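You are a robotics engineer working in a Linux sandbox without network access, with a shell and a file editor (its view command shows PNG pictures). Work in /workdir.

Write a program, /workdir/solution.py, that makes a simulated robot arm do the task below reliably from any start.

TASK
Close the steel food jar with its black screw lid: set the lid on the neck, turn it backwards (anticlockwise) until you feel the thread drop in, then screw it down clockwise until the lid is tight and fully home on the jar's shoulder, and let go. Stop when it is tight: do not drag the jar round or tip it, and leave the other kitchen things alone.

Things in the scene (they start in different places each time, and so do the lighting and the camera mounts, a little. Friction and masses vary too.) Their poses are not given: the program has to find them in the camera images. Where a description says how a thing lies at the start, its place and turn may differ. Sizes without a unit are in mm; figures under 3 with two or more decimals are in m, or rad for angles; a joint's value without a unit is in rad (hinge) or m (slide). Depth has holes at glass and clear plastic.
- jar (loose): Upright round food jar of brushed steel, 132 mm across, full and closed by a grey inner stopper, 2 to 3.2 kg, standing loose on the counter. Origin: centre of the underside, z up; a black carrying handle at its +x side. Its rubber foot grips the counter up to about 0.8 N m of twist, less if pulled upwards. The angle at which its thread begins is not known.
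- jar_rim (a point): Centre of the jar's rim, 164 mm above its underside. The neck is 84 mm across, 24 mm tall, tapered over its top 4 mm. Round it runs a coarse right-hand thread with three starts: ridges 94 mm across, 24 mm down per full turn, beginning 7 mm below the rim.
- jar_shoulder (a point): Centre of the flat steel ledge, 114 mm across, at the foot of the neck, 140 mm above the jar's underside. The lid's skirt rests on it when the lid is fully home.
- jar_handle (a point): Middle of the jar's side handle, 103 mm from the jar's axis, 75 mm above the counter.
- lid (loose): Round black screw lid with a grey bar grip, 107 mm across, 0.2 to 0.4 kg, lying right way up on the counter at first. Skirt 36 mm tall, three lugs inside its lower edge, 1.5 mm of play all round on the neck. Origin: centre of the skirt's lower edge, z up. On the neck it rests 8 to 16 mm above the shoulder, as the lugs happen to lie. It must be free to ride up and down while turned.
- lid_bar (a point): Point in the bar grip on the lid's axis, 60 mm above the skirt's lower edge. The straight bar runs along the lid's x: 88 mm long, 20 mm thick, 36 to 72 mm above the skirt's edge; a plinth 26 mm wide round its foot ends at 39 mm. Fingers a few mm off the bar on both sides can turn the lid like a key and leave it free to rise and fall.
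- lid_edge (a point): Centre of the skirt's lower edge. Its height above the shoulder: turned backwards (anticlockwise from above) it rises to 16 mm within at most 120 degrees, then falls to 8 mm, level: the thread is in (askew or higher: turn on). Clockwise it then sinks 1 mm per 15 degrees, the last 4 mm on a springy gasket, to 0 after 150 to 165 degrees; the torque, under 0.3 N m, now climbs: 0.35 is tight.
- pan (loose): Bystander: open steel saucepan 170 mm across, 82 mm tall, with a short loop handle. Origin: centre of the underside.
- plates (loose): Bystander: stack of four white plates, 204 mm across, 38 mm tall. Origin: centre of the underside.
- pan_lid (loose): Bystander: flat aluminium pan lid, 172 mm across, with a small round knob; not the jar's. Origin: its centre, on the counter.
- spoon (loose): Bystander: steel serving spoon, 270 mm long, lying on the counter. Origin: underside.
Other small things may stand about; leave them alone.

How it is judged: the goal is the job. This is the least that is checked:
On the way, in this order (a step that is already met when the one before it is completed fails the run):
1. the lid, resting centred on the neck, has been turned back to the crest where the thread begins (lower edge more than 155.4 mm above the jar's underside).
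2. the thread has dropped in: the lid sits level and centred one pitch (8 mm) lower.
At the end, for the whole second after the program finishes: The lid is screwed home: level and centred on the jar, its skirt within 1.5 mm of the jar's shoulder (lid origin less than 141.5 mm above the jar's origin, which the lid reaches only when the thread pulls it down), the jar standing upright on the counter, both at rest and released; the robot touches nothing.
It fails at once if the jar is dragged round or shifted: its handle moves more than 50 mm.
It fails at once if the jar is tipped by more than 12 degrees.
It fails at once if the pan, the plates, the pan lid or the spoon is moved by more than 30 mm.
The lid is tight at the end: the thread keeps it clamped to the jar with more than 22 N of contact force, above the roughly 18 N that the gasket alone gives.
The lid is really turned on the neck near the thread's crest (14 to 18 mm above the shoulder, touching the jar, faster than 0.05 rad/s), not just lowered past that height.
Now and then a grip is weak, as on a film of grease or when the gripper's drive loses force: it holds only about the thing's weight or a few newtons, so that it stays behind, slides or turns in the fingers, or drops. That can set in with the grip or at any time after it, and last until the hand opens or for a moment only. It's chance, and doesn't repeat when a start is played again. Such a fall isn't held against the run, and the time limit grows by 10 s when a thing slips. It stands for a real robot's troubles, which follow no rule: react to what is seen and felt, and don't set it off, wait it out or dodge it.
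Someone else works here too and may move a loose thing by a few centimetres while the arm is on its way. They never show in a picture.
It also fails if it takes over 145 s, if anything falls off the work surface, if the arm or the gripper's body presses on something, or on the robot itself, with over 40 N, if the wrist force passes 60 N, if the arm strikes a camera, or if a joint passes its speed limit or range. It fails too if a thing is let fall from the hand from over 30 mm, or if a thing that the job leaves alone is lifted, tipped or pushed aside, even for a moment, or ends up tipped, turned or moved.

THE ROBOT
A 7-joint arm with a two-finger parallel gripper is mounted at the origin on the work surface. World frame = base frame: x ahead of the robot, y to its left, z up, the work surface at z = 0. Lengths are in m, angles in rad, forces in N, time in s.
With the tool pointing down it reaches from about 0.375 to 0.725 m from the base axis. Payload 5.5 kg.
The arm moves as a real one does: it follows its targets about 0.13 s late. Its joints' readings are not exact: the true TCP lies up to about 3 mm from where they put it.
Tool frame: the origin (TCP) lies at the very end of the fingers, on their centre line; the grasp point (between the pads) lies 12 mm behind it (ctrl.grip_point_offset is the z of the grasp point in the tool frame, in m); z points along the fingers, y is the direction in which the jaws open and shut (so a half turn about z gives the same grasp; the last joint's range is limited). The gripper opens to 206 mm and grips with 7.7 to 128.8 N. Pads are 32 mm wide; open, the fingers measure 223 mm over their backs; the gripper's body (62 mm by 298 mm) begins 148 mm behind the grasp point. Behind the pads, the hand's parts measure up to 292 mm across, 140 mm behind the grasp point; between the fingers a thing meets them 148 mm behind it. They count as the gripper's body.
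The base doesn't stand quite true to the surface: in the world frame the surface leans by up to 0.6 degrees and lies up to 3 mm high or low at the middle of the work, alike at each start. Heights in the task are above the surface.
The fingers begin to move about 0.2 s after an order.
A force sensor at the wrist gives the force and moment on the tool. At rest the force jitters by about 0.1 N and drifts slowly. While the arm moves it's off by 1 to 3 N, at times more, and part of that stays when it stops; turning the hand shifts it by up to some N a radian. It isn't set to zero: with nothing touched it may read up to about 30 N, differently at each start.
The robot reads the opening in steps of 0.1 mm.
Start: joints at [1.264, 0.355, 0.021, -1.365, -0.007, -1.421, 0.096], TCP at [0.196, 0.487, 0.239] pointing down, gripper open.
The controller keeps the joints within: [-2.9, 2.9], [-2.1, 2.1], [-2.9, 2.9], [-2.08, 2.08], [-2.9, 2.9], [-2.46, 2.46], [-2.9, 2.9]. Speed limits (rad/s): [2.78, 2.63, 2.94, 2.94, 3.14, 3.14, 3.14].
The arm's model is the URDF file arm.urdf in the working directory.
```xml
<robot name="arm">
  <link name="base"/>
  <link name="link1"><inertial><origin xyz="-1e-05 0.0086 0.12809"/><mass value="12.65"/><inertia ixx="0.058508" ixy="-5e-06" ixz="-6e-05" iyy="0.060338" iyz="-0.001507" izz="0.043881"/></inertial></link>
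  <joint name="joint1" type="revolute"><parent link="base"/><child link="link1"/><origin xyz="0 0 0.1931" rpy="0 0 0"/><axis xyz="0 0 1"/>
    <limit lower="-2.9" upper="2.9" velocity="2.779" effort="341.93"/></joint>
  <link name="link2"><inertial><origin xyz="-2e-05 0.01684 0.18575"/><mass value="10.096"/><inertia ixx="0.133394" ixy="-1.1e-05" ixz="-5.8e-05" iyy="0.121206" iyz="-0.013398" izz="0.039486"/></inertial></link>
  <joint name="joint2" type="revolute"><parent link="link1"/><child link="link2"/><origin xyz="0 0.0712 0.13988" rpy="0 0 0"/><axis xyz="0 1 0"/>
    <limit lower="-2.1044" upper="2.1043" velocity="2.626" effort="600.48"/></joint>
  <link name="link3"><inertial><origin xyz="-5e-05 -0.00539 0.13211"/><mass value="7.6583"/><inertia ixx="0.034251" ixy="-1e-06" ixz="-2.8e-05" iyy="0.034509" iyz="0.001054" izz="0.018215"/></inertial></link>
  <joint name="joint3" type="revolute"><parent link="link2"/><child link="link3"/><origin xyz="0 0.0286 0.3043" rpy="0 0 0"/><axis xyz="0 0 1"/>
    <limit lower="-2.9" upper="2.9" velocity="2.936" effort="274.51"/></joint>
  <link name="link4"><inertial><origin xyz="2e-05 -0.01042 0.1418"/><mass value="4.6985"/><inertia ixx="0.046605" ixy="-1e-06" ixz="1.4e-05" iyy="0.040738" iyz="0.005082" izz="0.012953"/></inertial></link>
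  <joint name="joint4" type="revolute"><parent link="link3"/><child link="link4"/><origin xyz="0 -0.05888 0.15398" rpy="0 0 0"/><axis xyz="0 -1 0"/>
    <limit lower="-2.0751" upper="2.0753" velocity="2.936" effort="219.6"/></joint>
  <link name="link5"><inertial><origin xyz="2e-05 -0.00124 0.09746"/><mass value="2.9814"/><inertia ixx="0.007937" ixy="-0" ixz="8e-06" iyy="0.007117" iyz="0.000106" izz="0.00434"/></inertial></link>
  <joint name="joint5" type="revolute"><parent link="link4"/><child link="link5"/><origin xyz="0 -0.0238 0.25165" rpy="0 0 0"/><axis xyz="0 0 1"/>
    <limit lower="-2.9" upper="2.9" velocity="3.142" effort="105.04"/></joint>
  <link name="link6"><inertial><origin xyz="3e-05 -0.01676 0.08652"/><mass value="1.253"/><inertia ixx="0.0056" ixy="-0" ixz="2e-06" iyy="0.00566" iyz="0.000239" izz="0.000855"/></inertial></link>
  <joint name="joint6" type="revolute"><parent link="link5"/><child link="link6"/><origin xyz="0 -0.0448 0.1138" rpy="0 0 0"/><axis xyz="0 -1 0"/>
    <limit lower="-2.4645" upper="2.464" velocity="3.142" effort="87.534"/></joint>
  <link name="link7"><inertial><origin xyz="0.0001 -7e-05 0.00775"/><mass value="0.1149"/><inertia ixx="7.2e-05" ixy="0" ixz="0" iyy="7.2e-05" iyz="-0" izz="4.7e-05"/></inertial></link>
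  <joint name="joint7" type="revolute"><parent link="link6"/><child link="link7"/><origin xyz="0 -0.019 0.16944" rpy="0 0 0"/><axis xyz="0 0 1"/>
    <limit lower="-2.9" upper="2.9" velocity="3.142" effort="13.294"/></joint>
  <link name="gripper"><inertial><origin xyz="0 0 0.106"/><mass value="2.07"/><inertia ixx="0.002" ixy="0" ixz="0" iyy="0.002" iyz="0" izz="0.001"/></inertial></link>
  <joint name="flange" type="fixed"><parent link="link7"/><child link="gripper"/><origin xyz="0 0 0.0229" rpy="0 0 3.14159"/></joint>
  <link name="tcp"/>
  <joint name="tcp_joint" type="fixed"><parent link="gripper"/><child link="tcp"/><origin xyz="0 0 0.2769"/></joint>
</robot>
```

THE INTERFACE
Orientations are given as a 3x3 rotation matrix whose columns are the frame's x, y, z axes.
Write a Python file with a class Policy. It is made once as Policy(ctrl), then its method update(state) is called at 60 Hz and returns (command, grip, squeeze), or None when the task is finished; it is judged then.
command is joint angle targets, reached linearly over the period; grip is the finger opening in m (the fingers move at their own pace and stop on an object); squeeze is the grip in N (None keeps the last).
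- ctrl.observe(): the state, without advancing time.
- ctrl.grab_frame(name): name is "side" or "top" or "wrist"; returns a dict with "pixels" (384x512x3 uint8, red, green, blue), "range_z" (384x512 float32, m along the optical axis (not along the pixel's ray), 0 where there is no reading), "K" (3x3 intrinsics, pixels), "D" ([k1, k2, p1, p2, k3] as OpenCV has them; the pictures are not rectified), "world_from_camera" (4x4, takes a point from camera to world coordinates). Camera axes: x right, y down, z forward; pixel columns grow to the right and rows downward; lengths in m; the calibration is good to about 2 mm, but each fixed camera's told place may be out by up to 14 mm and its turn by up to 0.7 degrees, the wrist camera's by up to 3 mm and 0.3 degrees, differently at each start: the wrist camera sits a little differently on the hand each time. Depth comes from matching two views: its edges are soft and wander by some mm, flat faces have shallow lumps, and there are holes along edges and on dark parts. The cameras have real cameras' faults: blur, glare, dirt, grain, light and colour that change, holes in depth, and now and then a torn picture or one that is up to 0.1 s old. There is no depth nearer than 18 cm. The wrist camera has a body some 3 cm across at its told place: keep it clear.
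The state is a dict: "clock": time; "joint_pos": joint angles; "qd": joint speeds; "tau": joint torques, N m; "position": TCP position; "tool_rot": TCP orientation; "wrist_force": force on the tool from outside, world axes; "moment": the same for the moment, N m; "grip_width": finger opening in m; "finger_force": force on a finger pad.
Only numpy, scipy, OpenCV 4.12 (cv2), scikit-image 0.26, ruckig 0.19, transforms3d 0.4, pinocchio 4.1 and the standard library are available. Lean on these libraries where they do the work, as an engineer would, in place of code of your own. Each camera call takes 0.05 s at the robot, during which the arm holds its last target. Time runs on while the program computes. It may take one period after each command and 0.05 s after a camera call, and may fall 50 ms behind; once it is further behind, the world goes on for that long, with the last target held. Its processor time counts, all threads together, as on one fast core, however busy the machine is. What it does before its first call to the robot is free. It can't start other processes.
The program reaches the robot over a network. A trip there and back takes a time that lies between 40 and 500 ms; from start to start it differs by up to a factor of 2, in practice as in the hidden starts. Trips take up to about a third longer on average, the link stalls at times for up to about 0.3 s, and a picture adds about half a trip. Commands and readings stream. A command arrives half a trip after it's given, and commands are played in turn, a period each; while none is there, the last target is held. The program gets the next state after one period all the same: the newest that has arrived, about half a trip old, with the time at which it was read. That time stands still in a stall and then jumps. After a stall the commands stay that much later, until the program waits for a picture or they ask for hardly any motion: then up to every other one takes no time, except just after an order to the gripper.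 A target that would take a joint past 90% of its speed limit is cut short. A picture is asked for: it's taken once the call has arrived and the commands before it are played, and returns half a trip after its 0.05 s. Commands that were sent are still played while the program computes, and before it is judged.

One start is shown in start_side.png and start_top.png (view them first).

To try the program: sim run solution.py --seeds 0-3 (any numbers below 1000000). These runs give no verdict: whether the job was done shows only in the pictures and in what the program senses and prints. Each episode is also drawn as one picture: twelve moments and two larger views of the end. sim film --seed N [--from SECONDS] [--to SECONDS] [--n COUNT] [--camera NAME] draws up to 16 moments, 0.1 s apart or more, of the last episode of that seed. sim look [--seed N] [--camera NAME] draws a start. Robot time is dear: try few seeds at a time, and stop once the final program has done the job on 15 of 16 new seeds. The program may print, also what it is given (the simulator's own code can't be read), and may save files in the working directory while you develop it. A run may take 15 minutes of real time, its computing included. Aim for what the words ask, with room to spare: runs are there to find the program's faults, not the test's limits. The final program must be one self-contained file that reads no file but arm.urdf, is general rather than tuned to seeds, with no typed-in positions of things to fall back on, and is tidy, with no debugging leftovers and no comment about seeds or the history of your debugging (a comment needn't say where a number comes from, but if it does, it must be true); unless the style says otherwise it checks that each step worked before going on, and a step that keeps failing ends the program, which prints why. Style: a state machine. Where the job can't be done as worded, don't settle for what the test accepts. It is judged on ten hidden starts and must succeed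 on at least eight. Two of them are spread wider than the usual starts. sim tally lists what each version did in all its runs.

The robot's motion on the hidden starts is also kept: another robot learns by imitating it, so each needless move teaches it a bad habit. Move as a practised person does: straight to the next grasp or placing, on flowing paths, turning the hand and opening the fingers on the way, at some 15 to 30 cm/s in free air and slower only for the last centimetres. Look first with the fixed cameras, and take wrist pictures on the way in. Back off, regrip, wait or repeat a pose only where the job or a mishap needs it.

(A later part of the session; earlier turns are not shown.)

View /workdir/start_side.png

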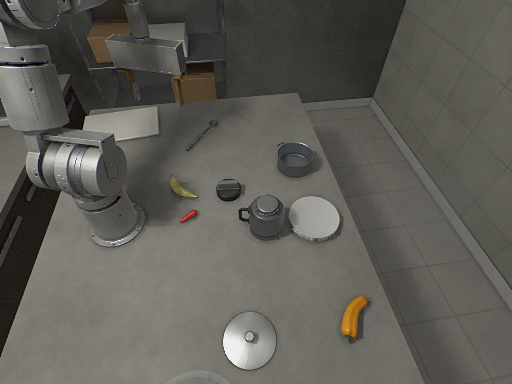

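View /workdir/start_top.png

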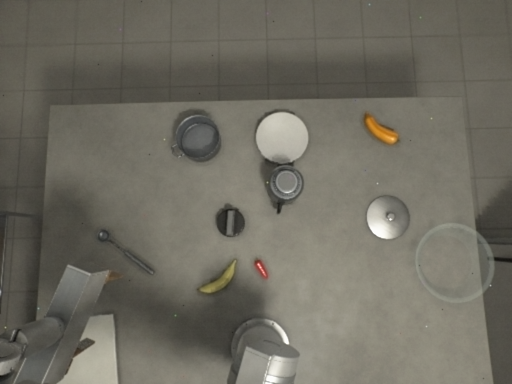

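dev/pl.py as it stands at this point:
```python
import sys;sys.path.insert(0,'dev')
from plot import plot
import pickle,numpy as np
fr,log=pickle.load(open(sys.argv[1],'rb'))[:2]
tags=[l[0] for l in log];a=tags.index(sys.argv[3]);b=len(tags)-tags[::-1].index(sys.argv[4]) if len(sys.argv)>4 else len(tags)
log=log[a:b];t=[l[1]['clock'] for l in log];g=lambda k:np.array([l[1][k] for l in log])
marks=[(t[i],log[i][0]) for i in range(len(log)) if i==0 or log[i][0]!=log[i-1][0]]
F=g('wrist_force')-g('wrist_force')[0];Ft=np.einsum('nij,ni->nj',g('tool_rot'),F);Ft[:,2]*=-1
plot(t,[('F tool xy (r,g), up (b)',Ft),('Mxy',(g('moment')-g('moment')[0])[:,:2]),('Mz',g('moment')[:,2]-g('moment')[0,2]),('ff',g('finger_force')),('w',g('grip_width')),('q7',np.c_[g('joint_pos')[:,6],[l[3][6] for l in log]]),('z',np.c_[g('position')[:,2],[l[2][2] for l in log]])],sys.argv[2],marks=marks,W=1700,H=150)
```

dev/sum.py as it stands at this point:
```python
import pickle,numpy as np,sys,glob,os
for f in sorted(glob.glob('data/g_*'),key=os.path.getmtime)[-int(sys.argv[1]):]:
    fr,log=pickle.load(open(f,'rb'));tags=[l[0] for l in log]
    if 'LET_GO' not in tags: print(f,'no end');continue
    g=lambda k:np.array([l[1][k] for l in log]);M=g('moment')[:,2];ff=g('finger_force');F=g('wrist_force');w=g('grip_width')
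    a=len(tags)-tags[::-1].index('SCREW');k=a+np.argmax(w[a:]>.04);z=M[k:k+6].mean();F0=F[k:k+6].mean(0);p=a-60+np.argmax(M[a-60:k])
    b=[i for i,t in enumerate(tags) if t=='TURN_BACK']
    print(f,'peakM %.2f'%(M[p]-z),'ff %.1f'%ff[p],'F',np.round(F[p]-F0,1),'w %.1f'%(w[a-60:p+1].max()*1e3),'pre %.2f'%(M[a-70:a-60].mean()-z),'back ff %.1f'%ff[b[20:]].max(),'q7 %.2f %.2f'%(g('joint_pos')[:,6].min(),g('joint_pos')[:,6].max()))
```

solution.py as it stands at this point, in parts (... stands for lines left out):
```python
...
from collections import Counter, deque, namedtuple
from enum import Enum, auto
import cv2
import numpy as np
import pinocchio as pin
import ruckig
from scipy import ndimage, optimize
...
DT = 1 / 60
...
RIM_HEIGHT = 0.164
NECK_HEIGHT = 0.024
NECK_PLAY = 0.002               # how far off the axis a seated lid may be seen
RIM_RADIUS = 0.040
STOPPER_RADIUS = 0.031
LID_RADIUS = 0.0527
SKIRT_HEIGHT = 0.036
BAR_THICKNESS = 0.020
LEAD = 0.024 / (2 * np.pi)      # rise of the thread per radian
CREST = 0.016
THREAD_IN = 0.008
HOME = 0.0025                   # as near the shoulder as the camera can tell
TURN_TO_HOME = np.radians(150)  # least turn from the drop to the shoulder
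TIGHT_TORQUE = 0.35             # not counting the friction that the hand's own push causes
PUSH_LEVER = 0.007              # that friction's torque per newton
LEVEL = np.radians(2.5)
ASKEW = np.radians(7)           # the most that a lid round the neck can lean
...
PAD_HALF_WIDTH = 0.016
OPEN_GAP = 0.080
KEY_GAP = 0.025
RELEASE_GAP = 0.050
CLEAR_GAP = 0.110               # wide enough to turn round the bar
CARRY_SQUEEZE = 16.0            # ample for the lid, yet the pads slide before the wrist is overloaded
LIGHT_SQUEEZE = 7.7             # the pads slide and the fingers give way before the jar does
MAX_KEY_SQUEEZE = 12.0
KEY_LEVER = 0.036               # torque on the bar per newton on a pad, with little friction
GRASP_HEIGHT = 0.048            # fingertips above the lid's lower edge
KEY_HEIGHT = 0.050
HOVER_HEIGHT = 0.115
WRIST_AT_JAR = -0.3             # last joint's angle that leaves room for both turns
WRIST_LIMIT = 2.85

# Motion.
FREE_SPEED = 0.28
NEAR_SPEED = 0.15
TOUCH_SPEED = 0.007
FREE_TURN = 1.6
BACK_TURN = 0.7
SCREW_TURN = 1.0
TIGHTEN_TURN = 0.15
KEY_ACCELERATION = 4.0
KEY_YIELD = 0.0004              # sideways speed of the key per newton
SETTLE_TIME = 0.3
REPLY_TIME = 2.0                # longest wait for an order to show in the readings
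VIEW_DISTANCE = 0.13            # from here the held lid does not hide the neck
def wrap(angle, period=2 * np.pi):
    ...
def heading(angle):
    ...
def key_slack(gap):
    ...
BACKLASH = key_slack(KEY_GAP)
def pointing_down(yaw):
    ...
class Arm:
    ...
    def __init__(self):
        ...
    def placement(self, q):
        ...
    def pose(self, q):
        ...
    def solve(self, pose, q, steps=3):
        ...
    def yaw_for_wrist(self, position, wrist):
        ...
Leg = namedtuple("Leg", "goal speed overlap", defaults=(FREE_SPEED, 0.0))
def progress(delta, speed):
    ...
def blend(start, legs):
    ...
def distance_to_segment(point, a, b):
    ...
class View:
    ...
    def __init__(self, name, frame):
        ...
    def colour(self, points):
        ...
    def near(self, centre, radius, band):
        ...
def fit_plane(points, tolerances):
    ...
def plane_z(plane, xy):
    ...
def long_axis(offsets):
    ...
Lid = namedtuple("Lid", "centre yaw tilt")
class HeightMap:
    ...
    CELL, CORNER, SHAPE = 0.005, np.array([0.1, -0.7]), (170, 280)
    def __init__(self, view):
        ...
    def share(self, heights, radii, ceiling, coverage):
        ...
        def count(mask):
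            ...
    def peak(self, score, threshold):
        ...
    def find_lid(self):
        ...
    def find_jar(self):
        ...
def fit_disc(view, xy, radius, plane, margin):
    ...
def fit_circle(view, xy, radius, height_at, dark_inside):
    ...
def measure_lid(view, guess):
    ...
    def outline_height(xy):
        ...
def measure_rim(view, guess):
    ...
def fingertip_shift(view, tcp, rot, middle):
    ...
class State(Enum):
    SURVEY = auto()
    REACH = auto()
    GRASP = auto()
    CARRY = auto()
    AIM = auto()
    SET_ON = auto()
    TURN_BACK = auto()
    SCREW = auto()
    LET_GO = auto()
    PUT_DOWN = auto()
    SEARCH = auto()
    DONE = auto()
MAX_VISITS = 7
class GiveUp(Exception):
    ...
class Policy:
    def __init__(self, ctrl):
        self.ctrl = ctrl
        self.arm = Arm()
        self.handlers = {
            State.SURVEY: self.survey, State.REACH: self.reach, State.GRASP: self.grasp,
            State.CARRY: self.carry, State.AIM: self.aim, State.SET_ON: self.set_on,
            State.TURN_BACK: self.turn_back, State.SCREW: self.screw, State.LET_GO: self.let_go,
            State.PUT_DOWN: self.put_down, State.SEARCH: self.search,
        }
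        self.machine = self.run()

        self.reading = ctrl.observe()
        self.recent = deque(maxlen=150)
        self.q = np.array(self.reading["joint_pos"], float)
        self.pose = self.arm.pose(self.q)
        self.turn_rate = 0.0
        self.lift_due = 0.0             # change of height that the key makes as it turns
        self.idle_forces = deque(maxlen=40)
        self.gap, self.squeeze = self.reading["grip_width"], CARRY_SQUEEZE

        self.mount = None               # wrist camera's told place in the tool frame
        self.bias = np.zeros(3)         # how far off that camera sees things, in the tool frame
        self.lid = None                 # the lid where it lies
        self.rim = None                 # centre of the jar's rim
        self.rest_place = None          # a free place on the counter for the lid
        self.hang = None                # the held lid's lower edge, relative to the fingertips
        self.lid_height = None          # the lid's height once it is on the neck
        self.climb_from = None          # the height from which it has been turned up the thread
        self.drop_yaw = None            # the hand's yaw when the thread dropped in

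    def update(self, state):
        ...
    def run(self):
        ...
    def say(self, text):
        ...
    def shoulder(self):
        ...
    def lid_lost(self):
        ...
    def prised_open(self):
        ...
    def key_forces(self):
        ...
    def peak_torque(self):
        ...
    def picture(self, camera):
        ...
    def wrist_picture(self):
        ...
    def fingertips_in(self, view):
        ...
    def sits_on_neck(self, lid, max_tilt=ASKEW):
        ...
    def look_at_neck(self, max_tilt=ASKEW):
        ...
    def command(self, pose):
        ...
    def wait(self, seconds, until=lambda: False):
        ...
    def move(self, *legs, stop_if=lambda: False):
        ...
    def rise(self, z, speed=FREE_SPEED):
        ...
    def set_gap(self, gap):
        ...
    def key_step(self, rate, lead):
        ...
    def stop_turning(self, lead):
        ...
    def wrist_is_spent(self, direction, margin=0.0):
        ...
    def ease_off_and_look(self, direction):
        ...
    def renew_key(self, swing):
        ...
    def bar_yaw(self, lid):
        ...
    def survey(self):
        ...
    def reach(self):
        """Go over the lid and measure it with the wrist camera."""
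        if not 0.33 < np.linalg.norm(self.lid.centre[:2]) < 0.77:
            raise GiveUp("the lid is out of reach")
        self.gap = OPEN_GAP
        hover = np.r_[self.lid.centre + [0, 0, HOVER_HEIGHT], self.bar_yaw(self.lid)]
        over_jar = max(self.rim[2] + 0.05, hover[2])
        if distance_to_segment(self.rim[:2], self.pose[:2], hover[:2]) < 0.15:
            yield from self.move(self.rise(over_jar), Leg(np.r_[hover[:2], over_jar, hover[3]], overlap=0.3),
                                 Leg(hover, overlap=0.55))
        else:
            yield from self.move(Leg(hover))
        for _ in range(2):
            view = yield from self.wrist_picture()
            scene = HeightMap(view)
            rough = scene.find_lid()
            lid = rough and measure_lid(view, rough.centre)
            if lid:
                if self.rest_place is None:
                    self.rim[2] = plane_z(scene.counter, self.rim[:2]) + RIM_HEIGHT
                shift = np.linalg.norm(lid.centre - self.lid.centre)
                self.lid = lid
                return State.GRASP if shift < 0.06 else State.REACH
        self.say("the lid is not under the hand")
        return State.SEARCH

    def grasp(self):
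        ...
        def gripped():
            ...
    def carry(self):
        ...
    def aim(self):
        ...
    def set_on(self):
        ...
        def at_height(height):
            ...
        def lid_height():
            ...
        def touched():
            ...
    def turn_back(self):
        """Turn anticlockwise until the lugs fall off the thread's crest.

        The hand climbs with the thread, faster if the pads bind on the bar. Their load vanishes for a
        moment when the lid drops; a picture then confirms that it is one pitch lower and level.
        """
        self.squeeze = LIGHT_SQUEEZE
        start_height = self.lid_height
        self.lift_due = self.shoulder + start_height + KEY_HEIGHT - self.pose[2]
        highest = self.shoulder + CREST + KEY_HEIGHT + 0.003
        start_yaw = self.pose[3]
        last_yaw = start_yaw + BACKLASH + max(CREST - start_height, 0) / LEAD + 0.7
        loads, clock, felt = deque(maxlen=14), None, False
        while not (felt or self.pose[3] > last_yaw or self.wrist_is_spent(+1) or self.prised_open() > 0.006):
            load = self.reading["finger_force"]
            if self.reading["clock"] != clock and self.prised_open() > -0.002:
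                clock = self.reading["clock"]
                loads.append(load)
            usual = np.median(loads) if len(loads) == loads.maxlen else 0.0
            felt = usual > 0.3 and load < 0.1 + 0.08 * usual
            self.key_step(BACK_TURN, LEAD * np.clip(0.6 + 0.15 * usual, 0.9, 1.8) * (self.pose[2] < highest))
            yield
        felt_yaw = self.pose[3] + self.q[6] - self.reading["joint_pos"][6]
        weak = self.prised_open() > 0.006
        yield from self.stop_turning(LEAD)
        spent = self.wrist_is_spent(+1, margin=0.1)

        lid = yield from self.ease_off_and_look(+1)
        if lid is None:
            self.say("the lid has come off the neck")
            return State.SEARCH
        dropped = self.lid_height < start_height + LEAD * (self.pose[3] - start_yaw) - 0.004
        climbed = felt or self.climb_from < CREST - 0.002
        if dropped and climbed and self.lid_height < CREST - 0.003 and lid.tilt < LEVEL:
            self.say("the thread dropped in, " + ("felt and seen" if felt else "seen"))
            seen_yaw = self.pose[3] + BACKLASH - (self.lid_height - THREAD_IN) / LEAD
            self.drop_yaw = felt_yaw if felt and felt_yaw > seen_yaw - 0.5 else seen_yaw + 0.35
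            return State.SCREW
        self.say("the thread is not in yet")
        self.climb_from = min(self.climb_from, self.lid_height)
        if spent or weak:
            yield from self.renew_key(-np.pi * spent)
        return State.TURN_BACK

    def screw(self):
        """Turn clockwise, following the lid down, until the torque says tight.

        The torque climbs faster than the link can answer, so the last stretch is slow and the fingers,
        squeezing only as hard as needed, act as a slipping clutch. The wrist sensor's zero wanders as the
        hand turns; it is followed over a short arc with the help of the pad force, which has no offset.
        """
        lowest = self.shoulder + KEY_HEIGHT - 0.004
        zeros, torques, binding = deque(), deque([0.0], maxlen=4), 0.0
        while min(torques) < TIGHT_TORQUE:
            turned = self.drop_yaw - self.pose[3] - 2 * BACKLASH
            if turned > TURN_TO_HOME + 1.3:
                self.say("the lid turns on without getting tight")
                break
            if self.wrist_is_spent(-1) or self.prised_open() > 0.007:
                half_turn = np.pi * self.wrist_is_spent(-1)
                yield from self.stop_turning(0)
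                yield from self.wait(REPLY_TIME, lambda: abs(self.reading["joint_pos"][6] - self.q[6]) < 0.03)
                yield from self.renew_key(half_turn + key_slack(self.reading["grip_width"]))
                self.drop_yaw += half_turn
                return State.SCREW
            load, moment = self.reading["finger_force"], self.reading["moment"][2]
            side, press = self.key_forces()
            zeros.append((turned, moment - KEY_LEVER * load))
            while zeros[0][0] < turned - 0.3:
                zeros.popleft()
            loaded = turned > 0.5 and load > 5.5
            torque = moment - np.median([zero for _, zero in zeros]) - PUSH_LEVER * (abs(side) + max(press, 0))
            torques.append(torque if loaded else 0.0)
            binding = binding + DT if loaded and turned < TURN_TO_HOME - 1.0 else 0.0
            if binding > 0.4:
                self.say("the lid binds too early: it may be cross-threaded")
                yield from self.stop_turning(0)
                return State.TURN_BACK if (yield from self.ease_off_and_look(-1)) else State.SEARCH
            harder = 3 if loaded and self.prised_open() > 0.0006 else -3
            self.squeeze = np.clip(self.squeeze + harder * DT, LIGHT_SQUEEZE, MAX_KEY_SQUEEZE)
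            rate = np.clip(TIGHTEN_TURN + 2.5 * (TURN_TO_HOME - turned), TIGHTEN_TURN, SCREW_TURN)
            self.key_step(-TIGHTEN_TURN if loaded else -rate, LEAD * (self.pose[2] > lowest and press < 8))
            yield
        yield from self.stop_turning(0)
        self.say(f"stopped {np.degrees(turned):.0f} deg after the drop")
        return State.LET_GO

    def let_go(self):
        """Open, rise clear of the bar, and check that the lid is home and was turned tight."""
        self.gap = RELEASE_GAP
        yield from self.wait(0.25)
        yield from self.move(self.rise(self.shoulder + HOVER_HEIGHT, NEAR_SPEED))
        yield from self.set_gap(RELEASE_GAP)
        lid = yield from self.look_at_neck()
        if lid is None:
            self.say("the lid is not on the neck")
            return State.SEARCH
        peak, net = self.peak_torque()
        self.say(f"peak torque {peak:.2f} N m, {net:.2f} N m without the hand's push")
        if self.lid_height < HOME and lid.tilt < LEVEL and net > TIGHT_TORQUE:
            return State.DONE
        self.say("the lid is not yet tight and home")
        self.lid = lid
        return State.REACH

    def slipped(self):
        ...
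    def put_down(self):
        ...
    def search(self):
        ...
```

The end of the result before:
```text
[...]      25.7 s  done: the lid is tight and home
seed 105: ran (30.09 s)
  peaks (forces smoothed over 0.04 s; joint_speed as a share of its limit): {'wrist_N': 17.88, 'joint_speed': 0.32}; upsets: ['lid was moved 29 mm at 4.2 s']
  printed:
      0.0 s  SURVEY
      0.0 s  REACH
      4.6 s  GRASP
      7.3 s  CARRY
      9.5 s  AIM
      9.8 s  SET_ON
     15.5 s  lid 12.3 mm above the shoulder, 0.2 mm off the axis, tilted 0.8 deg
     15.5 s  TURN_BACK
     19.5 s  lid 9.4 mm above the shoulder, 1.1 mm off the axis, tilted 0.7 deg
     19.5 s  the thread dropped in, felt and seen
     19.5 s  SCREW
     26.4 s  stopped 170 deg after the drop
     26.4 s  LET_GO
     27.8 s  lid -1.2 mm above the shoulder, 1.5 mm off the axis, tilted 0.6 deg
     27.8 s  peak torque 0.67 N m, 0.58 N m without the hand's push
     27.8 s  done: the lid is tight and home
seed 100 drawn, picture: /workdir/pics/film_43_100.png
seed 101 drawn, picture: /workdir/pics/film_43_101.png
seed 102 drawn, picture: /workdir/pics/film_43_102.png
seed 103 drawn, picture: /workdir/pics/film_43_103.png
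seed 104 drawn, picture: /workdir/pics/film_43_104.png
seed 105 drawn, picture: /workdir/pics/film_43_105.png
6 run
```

```bash
cd /workdir; rm data/g_*; cat solution.py dev/tail.py > dev/x3.py; sim run dev/x3.py --seeds 100-101 | grep -E "lid|peak|log|stopp"; i=0; for f in data/g_*; do python dev/pl.py $f pics/q$i.png TURN_BACK; i=$((i+1)); done; ls data/g_*
```

View /workdir/pics/q0.png

View /workdir/pics/q1.png

```text
  peaks (forces smoothed over 0.04 s; joint_speed as a share of its limit): {'wrist_N': 16.76, 'joint_speed': 0.32}
     14.9 s  lid 9.3 mm above the shoulder, 0.2 mm off the axis, tilted 0.8 deg
     19.4 s  lid 8.8 mm above the shoulder, 1.8 mm off the axis, tilted 0.6 deg
     25.9 s  stopped 168 deg after the drop
     27.3 s  lid -1.0 mm above the shoulder, 1.5 mm off the axis, tilted 0.6 deg
     27.3 s  peak torque 0.71 N m, 0.64 N m without the hand's push
     27.3 s  done: the lid is tight and home
    log 547_552 bias [-0.0016     0.0010646  0.       ] hang [ 0.00198483  0.00116177 -0.04817668]
  peaks (forces smoothed over 0.04 s; joint_speed as a share of its limit): {'wrist_N': 17.79, 'joint_speed': 0.43}
     14.7 s  lid 9.3 mm above the shoulder, 0.7 mm off the axis, tilted 0.9 deg
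     19.9 s  lid 9.9 mm above the shoulder, 2.2 mm off the axis, tilted 0.6 deg
     26.5 s  stopped 166 deg after the drop
     27.9 s  lid -0.3 mm above the shoulder, 1.2 mm off the axis, tilted 0.7 deg
     27.9 s  peak torque 0.55 N m, 0.41 N m without the hand's push
     27.9 s  done: the lid is tight and home
    log 528_462 bias [-0.0016      0.00162628  0.        ] hang [ 1.41493069e-03  9.74320577e-05 -4.83153192e-02]
data/g_528_462.pkl
data/g_547_552.pkl
```

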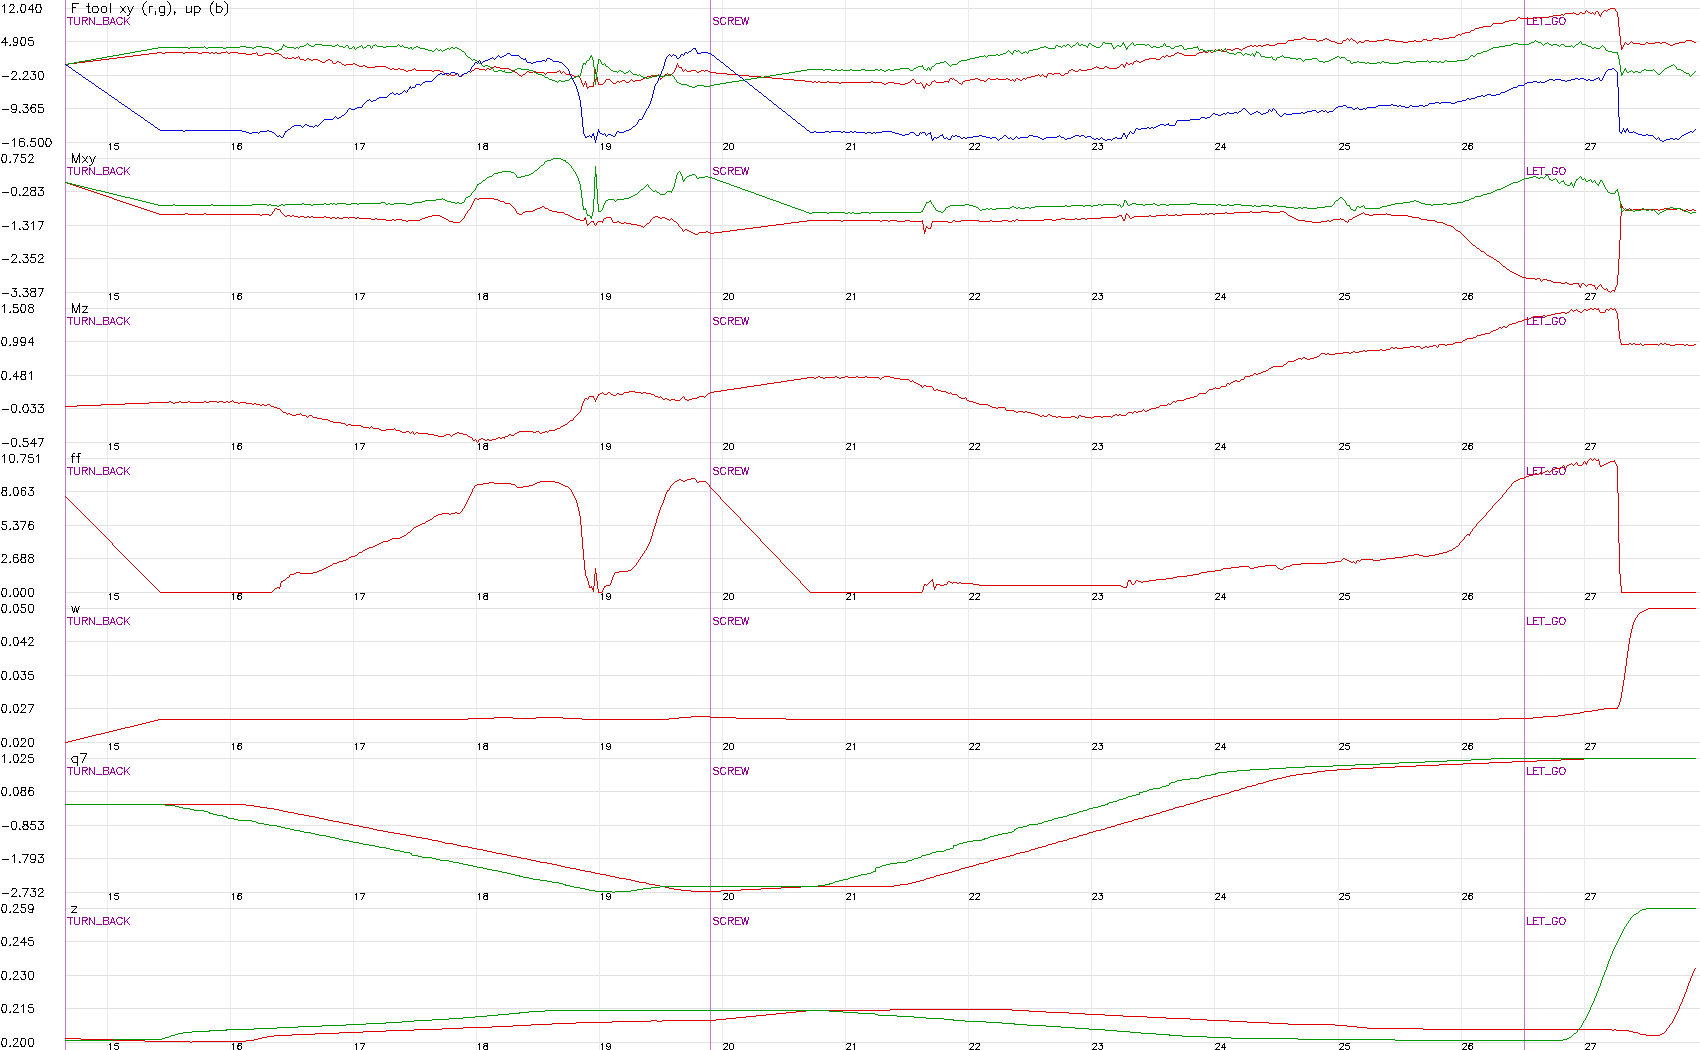

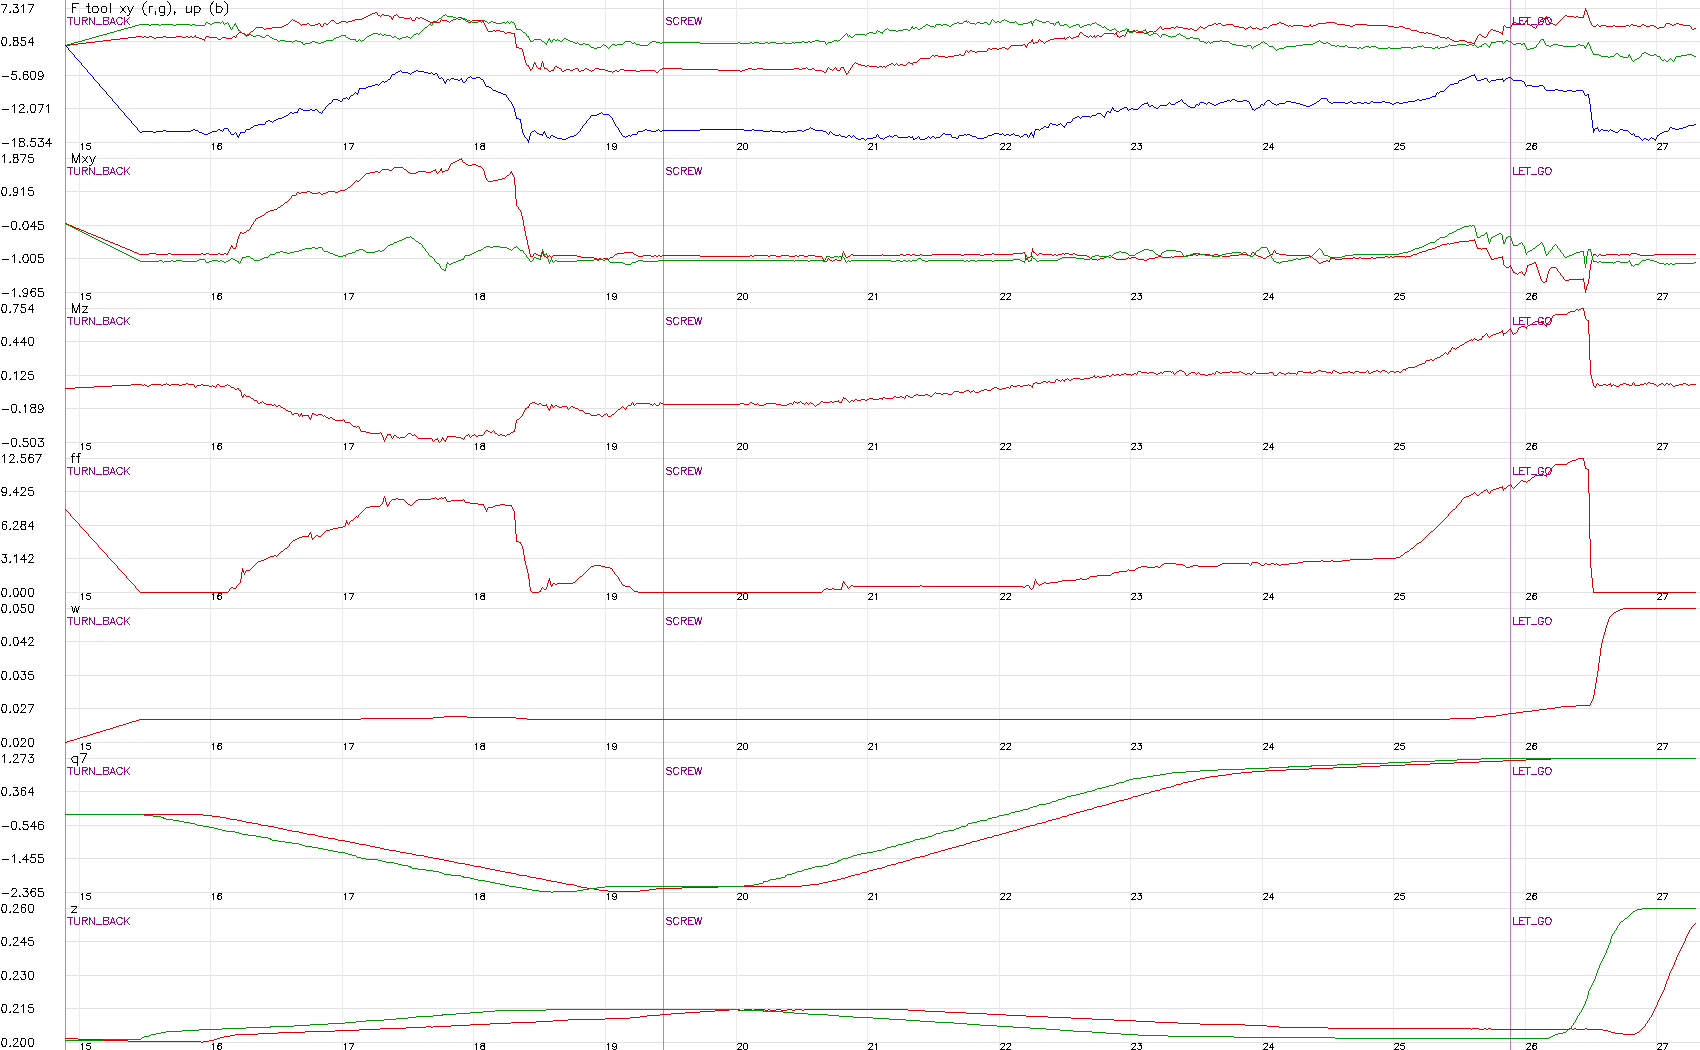

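```bash
cd /workdir; python - <<'E'
s=open('solution.py').read()
def rep(a,b,n=1):
    global s
    assert s.count(a)==n,a
    s=s.replace(a,b)
rep('''            harder = 3 if loaded and self.prised_open() > 0.0006 else -3
            self.squeeze = np.clip(self.squeeze + harder * DT, LIGHT_SQUEEZE, MAX_KEY_SQUEEZE)
''','''            clutch_slips = loaded and self.prised_open() > 0.0012 and turned > TURN_TO_HOME
''')
rep('''        while min(torques) < TIGHT_TORQUE:
''','''        self.squeeze, clutch_slips = self.clutch, False
        while min(torques) < TIGHT_TORQUE and not clutch_slips:
''')
rep('''so the last stretch is slow and the fingers,
        squeezing only as hard as needed, act as a slipping clutch. The wrist sensor's zero wanders as the
        hand turns; it is followed over a short arc with the help of the pad force, which has no offset.''','''so the last stretch is slow and the lightly
        squeezing fingers act as a clutch that slips between tight and the grip of the jar's foot. The wrist
        sensor's zero wanders as the hand turns; it is followed with the help of the pad force, which has no offset.''')
rep('''        self.lid = lid
        return State.REACH

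    def slipped''','''        self.lid, self.clutch = lid, min(self.clutch + 1.5, MAX_KEY_SQUEEZE)
        return State.REACH

    def slipped''')
rep('''when the thread dropped in
''','''when the thread dropped in
        self.clutch = LIGHT_SQUEEZE     # squeeze while tightening
''')
rep("np.clip(0.6 + 0.15 * usual, 0.9, 1.8)","min(1.1 + 0.2 * usual, 1.8)")
rep("KEY_HEIGHT = 0.050","KEY_HEIGHT = 0.047")
rep("highest = self.shoulder + CREST + KEY_HEIGHT + 0.003","highest = self.shoulder + CREST + KEY_HEIGHT + 0.006")
rep("lowest = self.shoulder + KEY_HEIGHT - 0.004","lowest = self.shoulder + KEY_HEIGHT - 0.001")
rep("        self.idle_forces = deque(maxlen=40)\n","        self.idle_forces = deque(maxlen=40)\n")
open('solution.py','w').write(s)
E
rm data/g_*; cat solution.py dev/tail.py > dev/x3.py; sim run dev/x3.py --seeds 100-103 | grep -E "lid|peak|log|stopp|thread"; python dev/sum.py 4; python dev/pl.py data/g_547_552.pkl pics/q0.png TURN_BACK
```

View /workdir/pics/q0.png

```text
  peaks (forces smoothed over 0.04 s; joint_speed as a share of its limit): {'wrist_N': 22.41, 'joint_speed': 0.32}
     12.7 s  lid 15.6 mm above the shoulder, 0.1 mm off the axis, tilted 0.7 deg
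     13.7 s  lid 9.3 mm above the shoulder, 0.4 mm off the axis, tilted 0.9 deg
     17.1 s  lid 12.5 mm above the shoulder, 2.1 mm off the axis, tilted 0.8 deg
     17.1 s  the thread is not in yet
     22.6 s  lid 8.8 mm above the shoulder, 0.5 mm off the axis, tilted 0.6 deg
     22.6 s  the thread dropped in, felt and seen
     29.1 s  stopped 169 deg after the drop
     30.5 s  lid -1.0 mm above the shoulder, 1.2 mm off the axis, tilted 0.7 deg
     30.5 s  peak torque 0.60 N m, 0.51 N m without the hand's push
     30.5 s  done: the lid is tight and home
    log 547_552 bias [-0.0016      0.00106028  0.        ] hang [ 0.00236747  0.00138574 -0.04779595]
  peaks (forces smoothed over 0.04 s; joint_speed as a share of its limit): {'wrist_N': 19.8, 'joint_speed': 0.43}
     14.6 s  lid 9.2 mm above the shoulder, 1.3 mm off the axis, tilted 1.1 deg
     19.9 s  lid 9.9 mm above the shoulder, 2.5 mm off the axis, tilted 0.6 deg
     19.9 s  the thread dropped in, felt and seen
     26.7 s  stopped 168 deg after the drop
     28.0 s  lid -0.4 mm above the shoulder, 2.3 mm off the axis, tilted 0.8 deg
     28.0 s  peak torque 0.47 N m, 0.29 N m without the hand's push
     28.0 s  the lid is not yet tight and home
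     29.7 s  lid -0.4 mm above the shoulder, 2.0 mm off the axis, tilted 0.7 deg
     34.2 s  stopped 159 deg after the drop
     35.6 s  lid -0.4 mm above the shoulder, 0.5 mm off the axis, tilted 0.7 deg
     35.6 s  peak torque 0.68 N m, 0.67 N m without the hand's push
     35.6 s  done: the lid is tight and home
    log 528_462 bias [-0.0014     0.0016212  0.       ] hang [ 1.05133815e-03  7.23950933e-05 -4.84541534e-02]
  peaks (forces smoothed over 0.04 s; joint_speed as a share of its limit): {'wrist_N': 21.37, 'joint_speed': 0.32}; upsets: ['lid was moved 26 mm at 3.8 s']
     14.5 s  lid 14.4 mm above the shoulder, 0.1 mm off the axis, tilted 0.9 deg
     17.4 s  lid 8.8 mm above the shoulder, 1.6 mm off the axis, tilted 0.8 deg
     17.4 s  the thread dropped in, felt and seen
     23.9 s  stopped 168 deg after the drop
     25.2 s  lid -0.9 mm above the shoulder, 1.1 mm off the axis, tilted 0.5 deg
     25.2 s  peak torque 0.55 N m, 0.47 N m without the hand's push
     25.2 s  done: the lid is tight and home
    log 600_511 bias [0.002     0.0016273 0.       ] hang [-0.00226799 -0.00174136 -0.04896341]
  peaks (forces smoothed over 0.04 s; joint_speed as a share of its limit): {'wrist_N': 19.74, 'joint_speed': 0.32}; upsets: ['lid was moved 18 mm at 2.6 s']
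     13.4 s  lid 14.9 mm above the shoulder, 0.5 mm off the axis, tilted 0.6 deg
     16.5 s  lid 9.9 mm above the shoulder, 0.7 mm off the axis, tilted 1.0 deg
     16.5 s  the thread dropped in, felt and seen
     23.2 s  stopped 170 deg after the drop
     24.6 s  lid -0.4 mm above the shoulder, 1.0 mm off the axis, tilted 0.7 deg
     24.6 s  peak torque 0.57 N m, 0.49 N m without the hand's push
     24.6 s  done: the lid is tight and home
    log 458_405 bias [-0.0008      0.00317576  0.        ] hang [-1.49354078e-04  3.60614482e-05 -4.85572941e-02]
data/g_458_405.pkl peakM 0.59 ff 10.9 F [ 1.1 -0.5  8.1] w 28.0 pre 0.09 back ff 1.1 q7 -1.30 2.38
data/g_600_511.pkl peakM 0.56 ff 10.5 F [-1.9 -0.3 10.1] w 27.7 pre 0.08 back ff 5.3 q7 -1.07 2.55
data/g_547_552.pkl peakM 0.63 ff 11.1 F [-0.6 -2.5  8.1] w 27.2 pre 0.11 back ff 11.2 q7 -2.37 1.26
data/g_528_462.pkl peakM 0.67 ff 12.6 F [ -0.8   1.3 -13.7] w 27.4 pre -0.19 back ff 3.7 q7 -2.72 1.12
```

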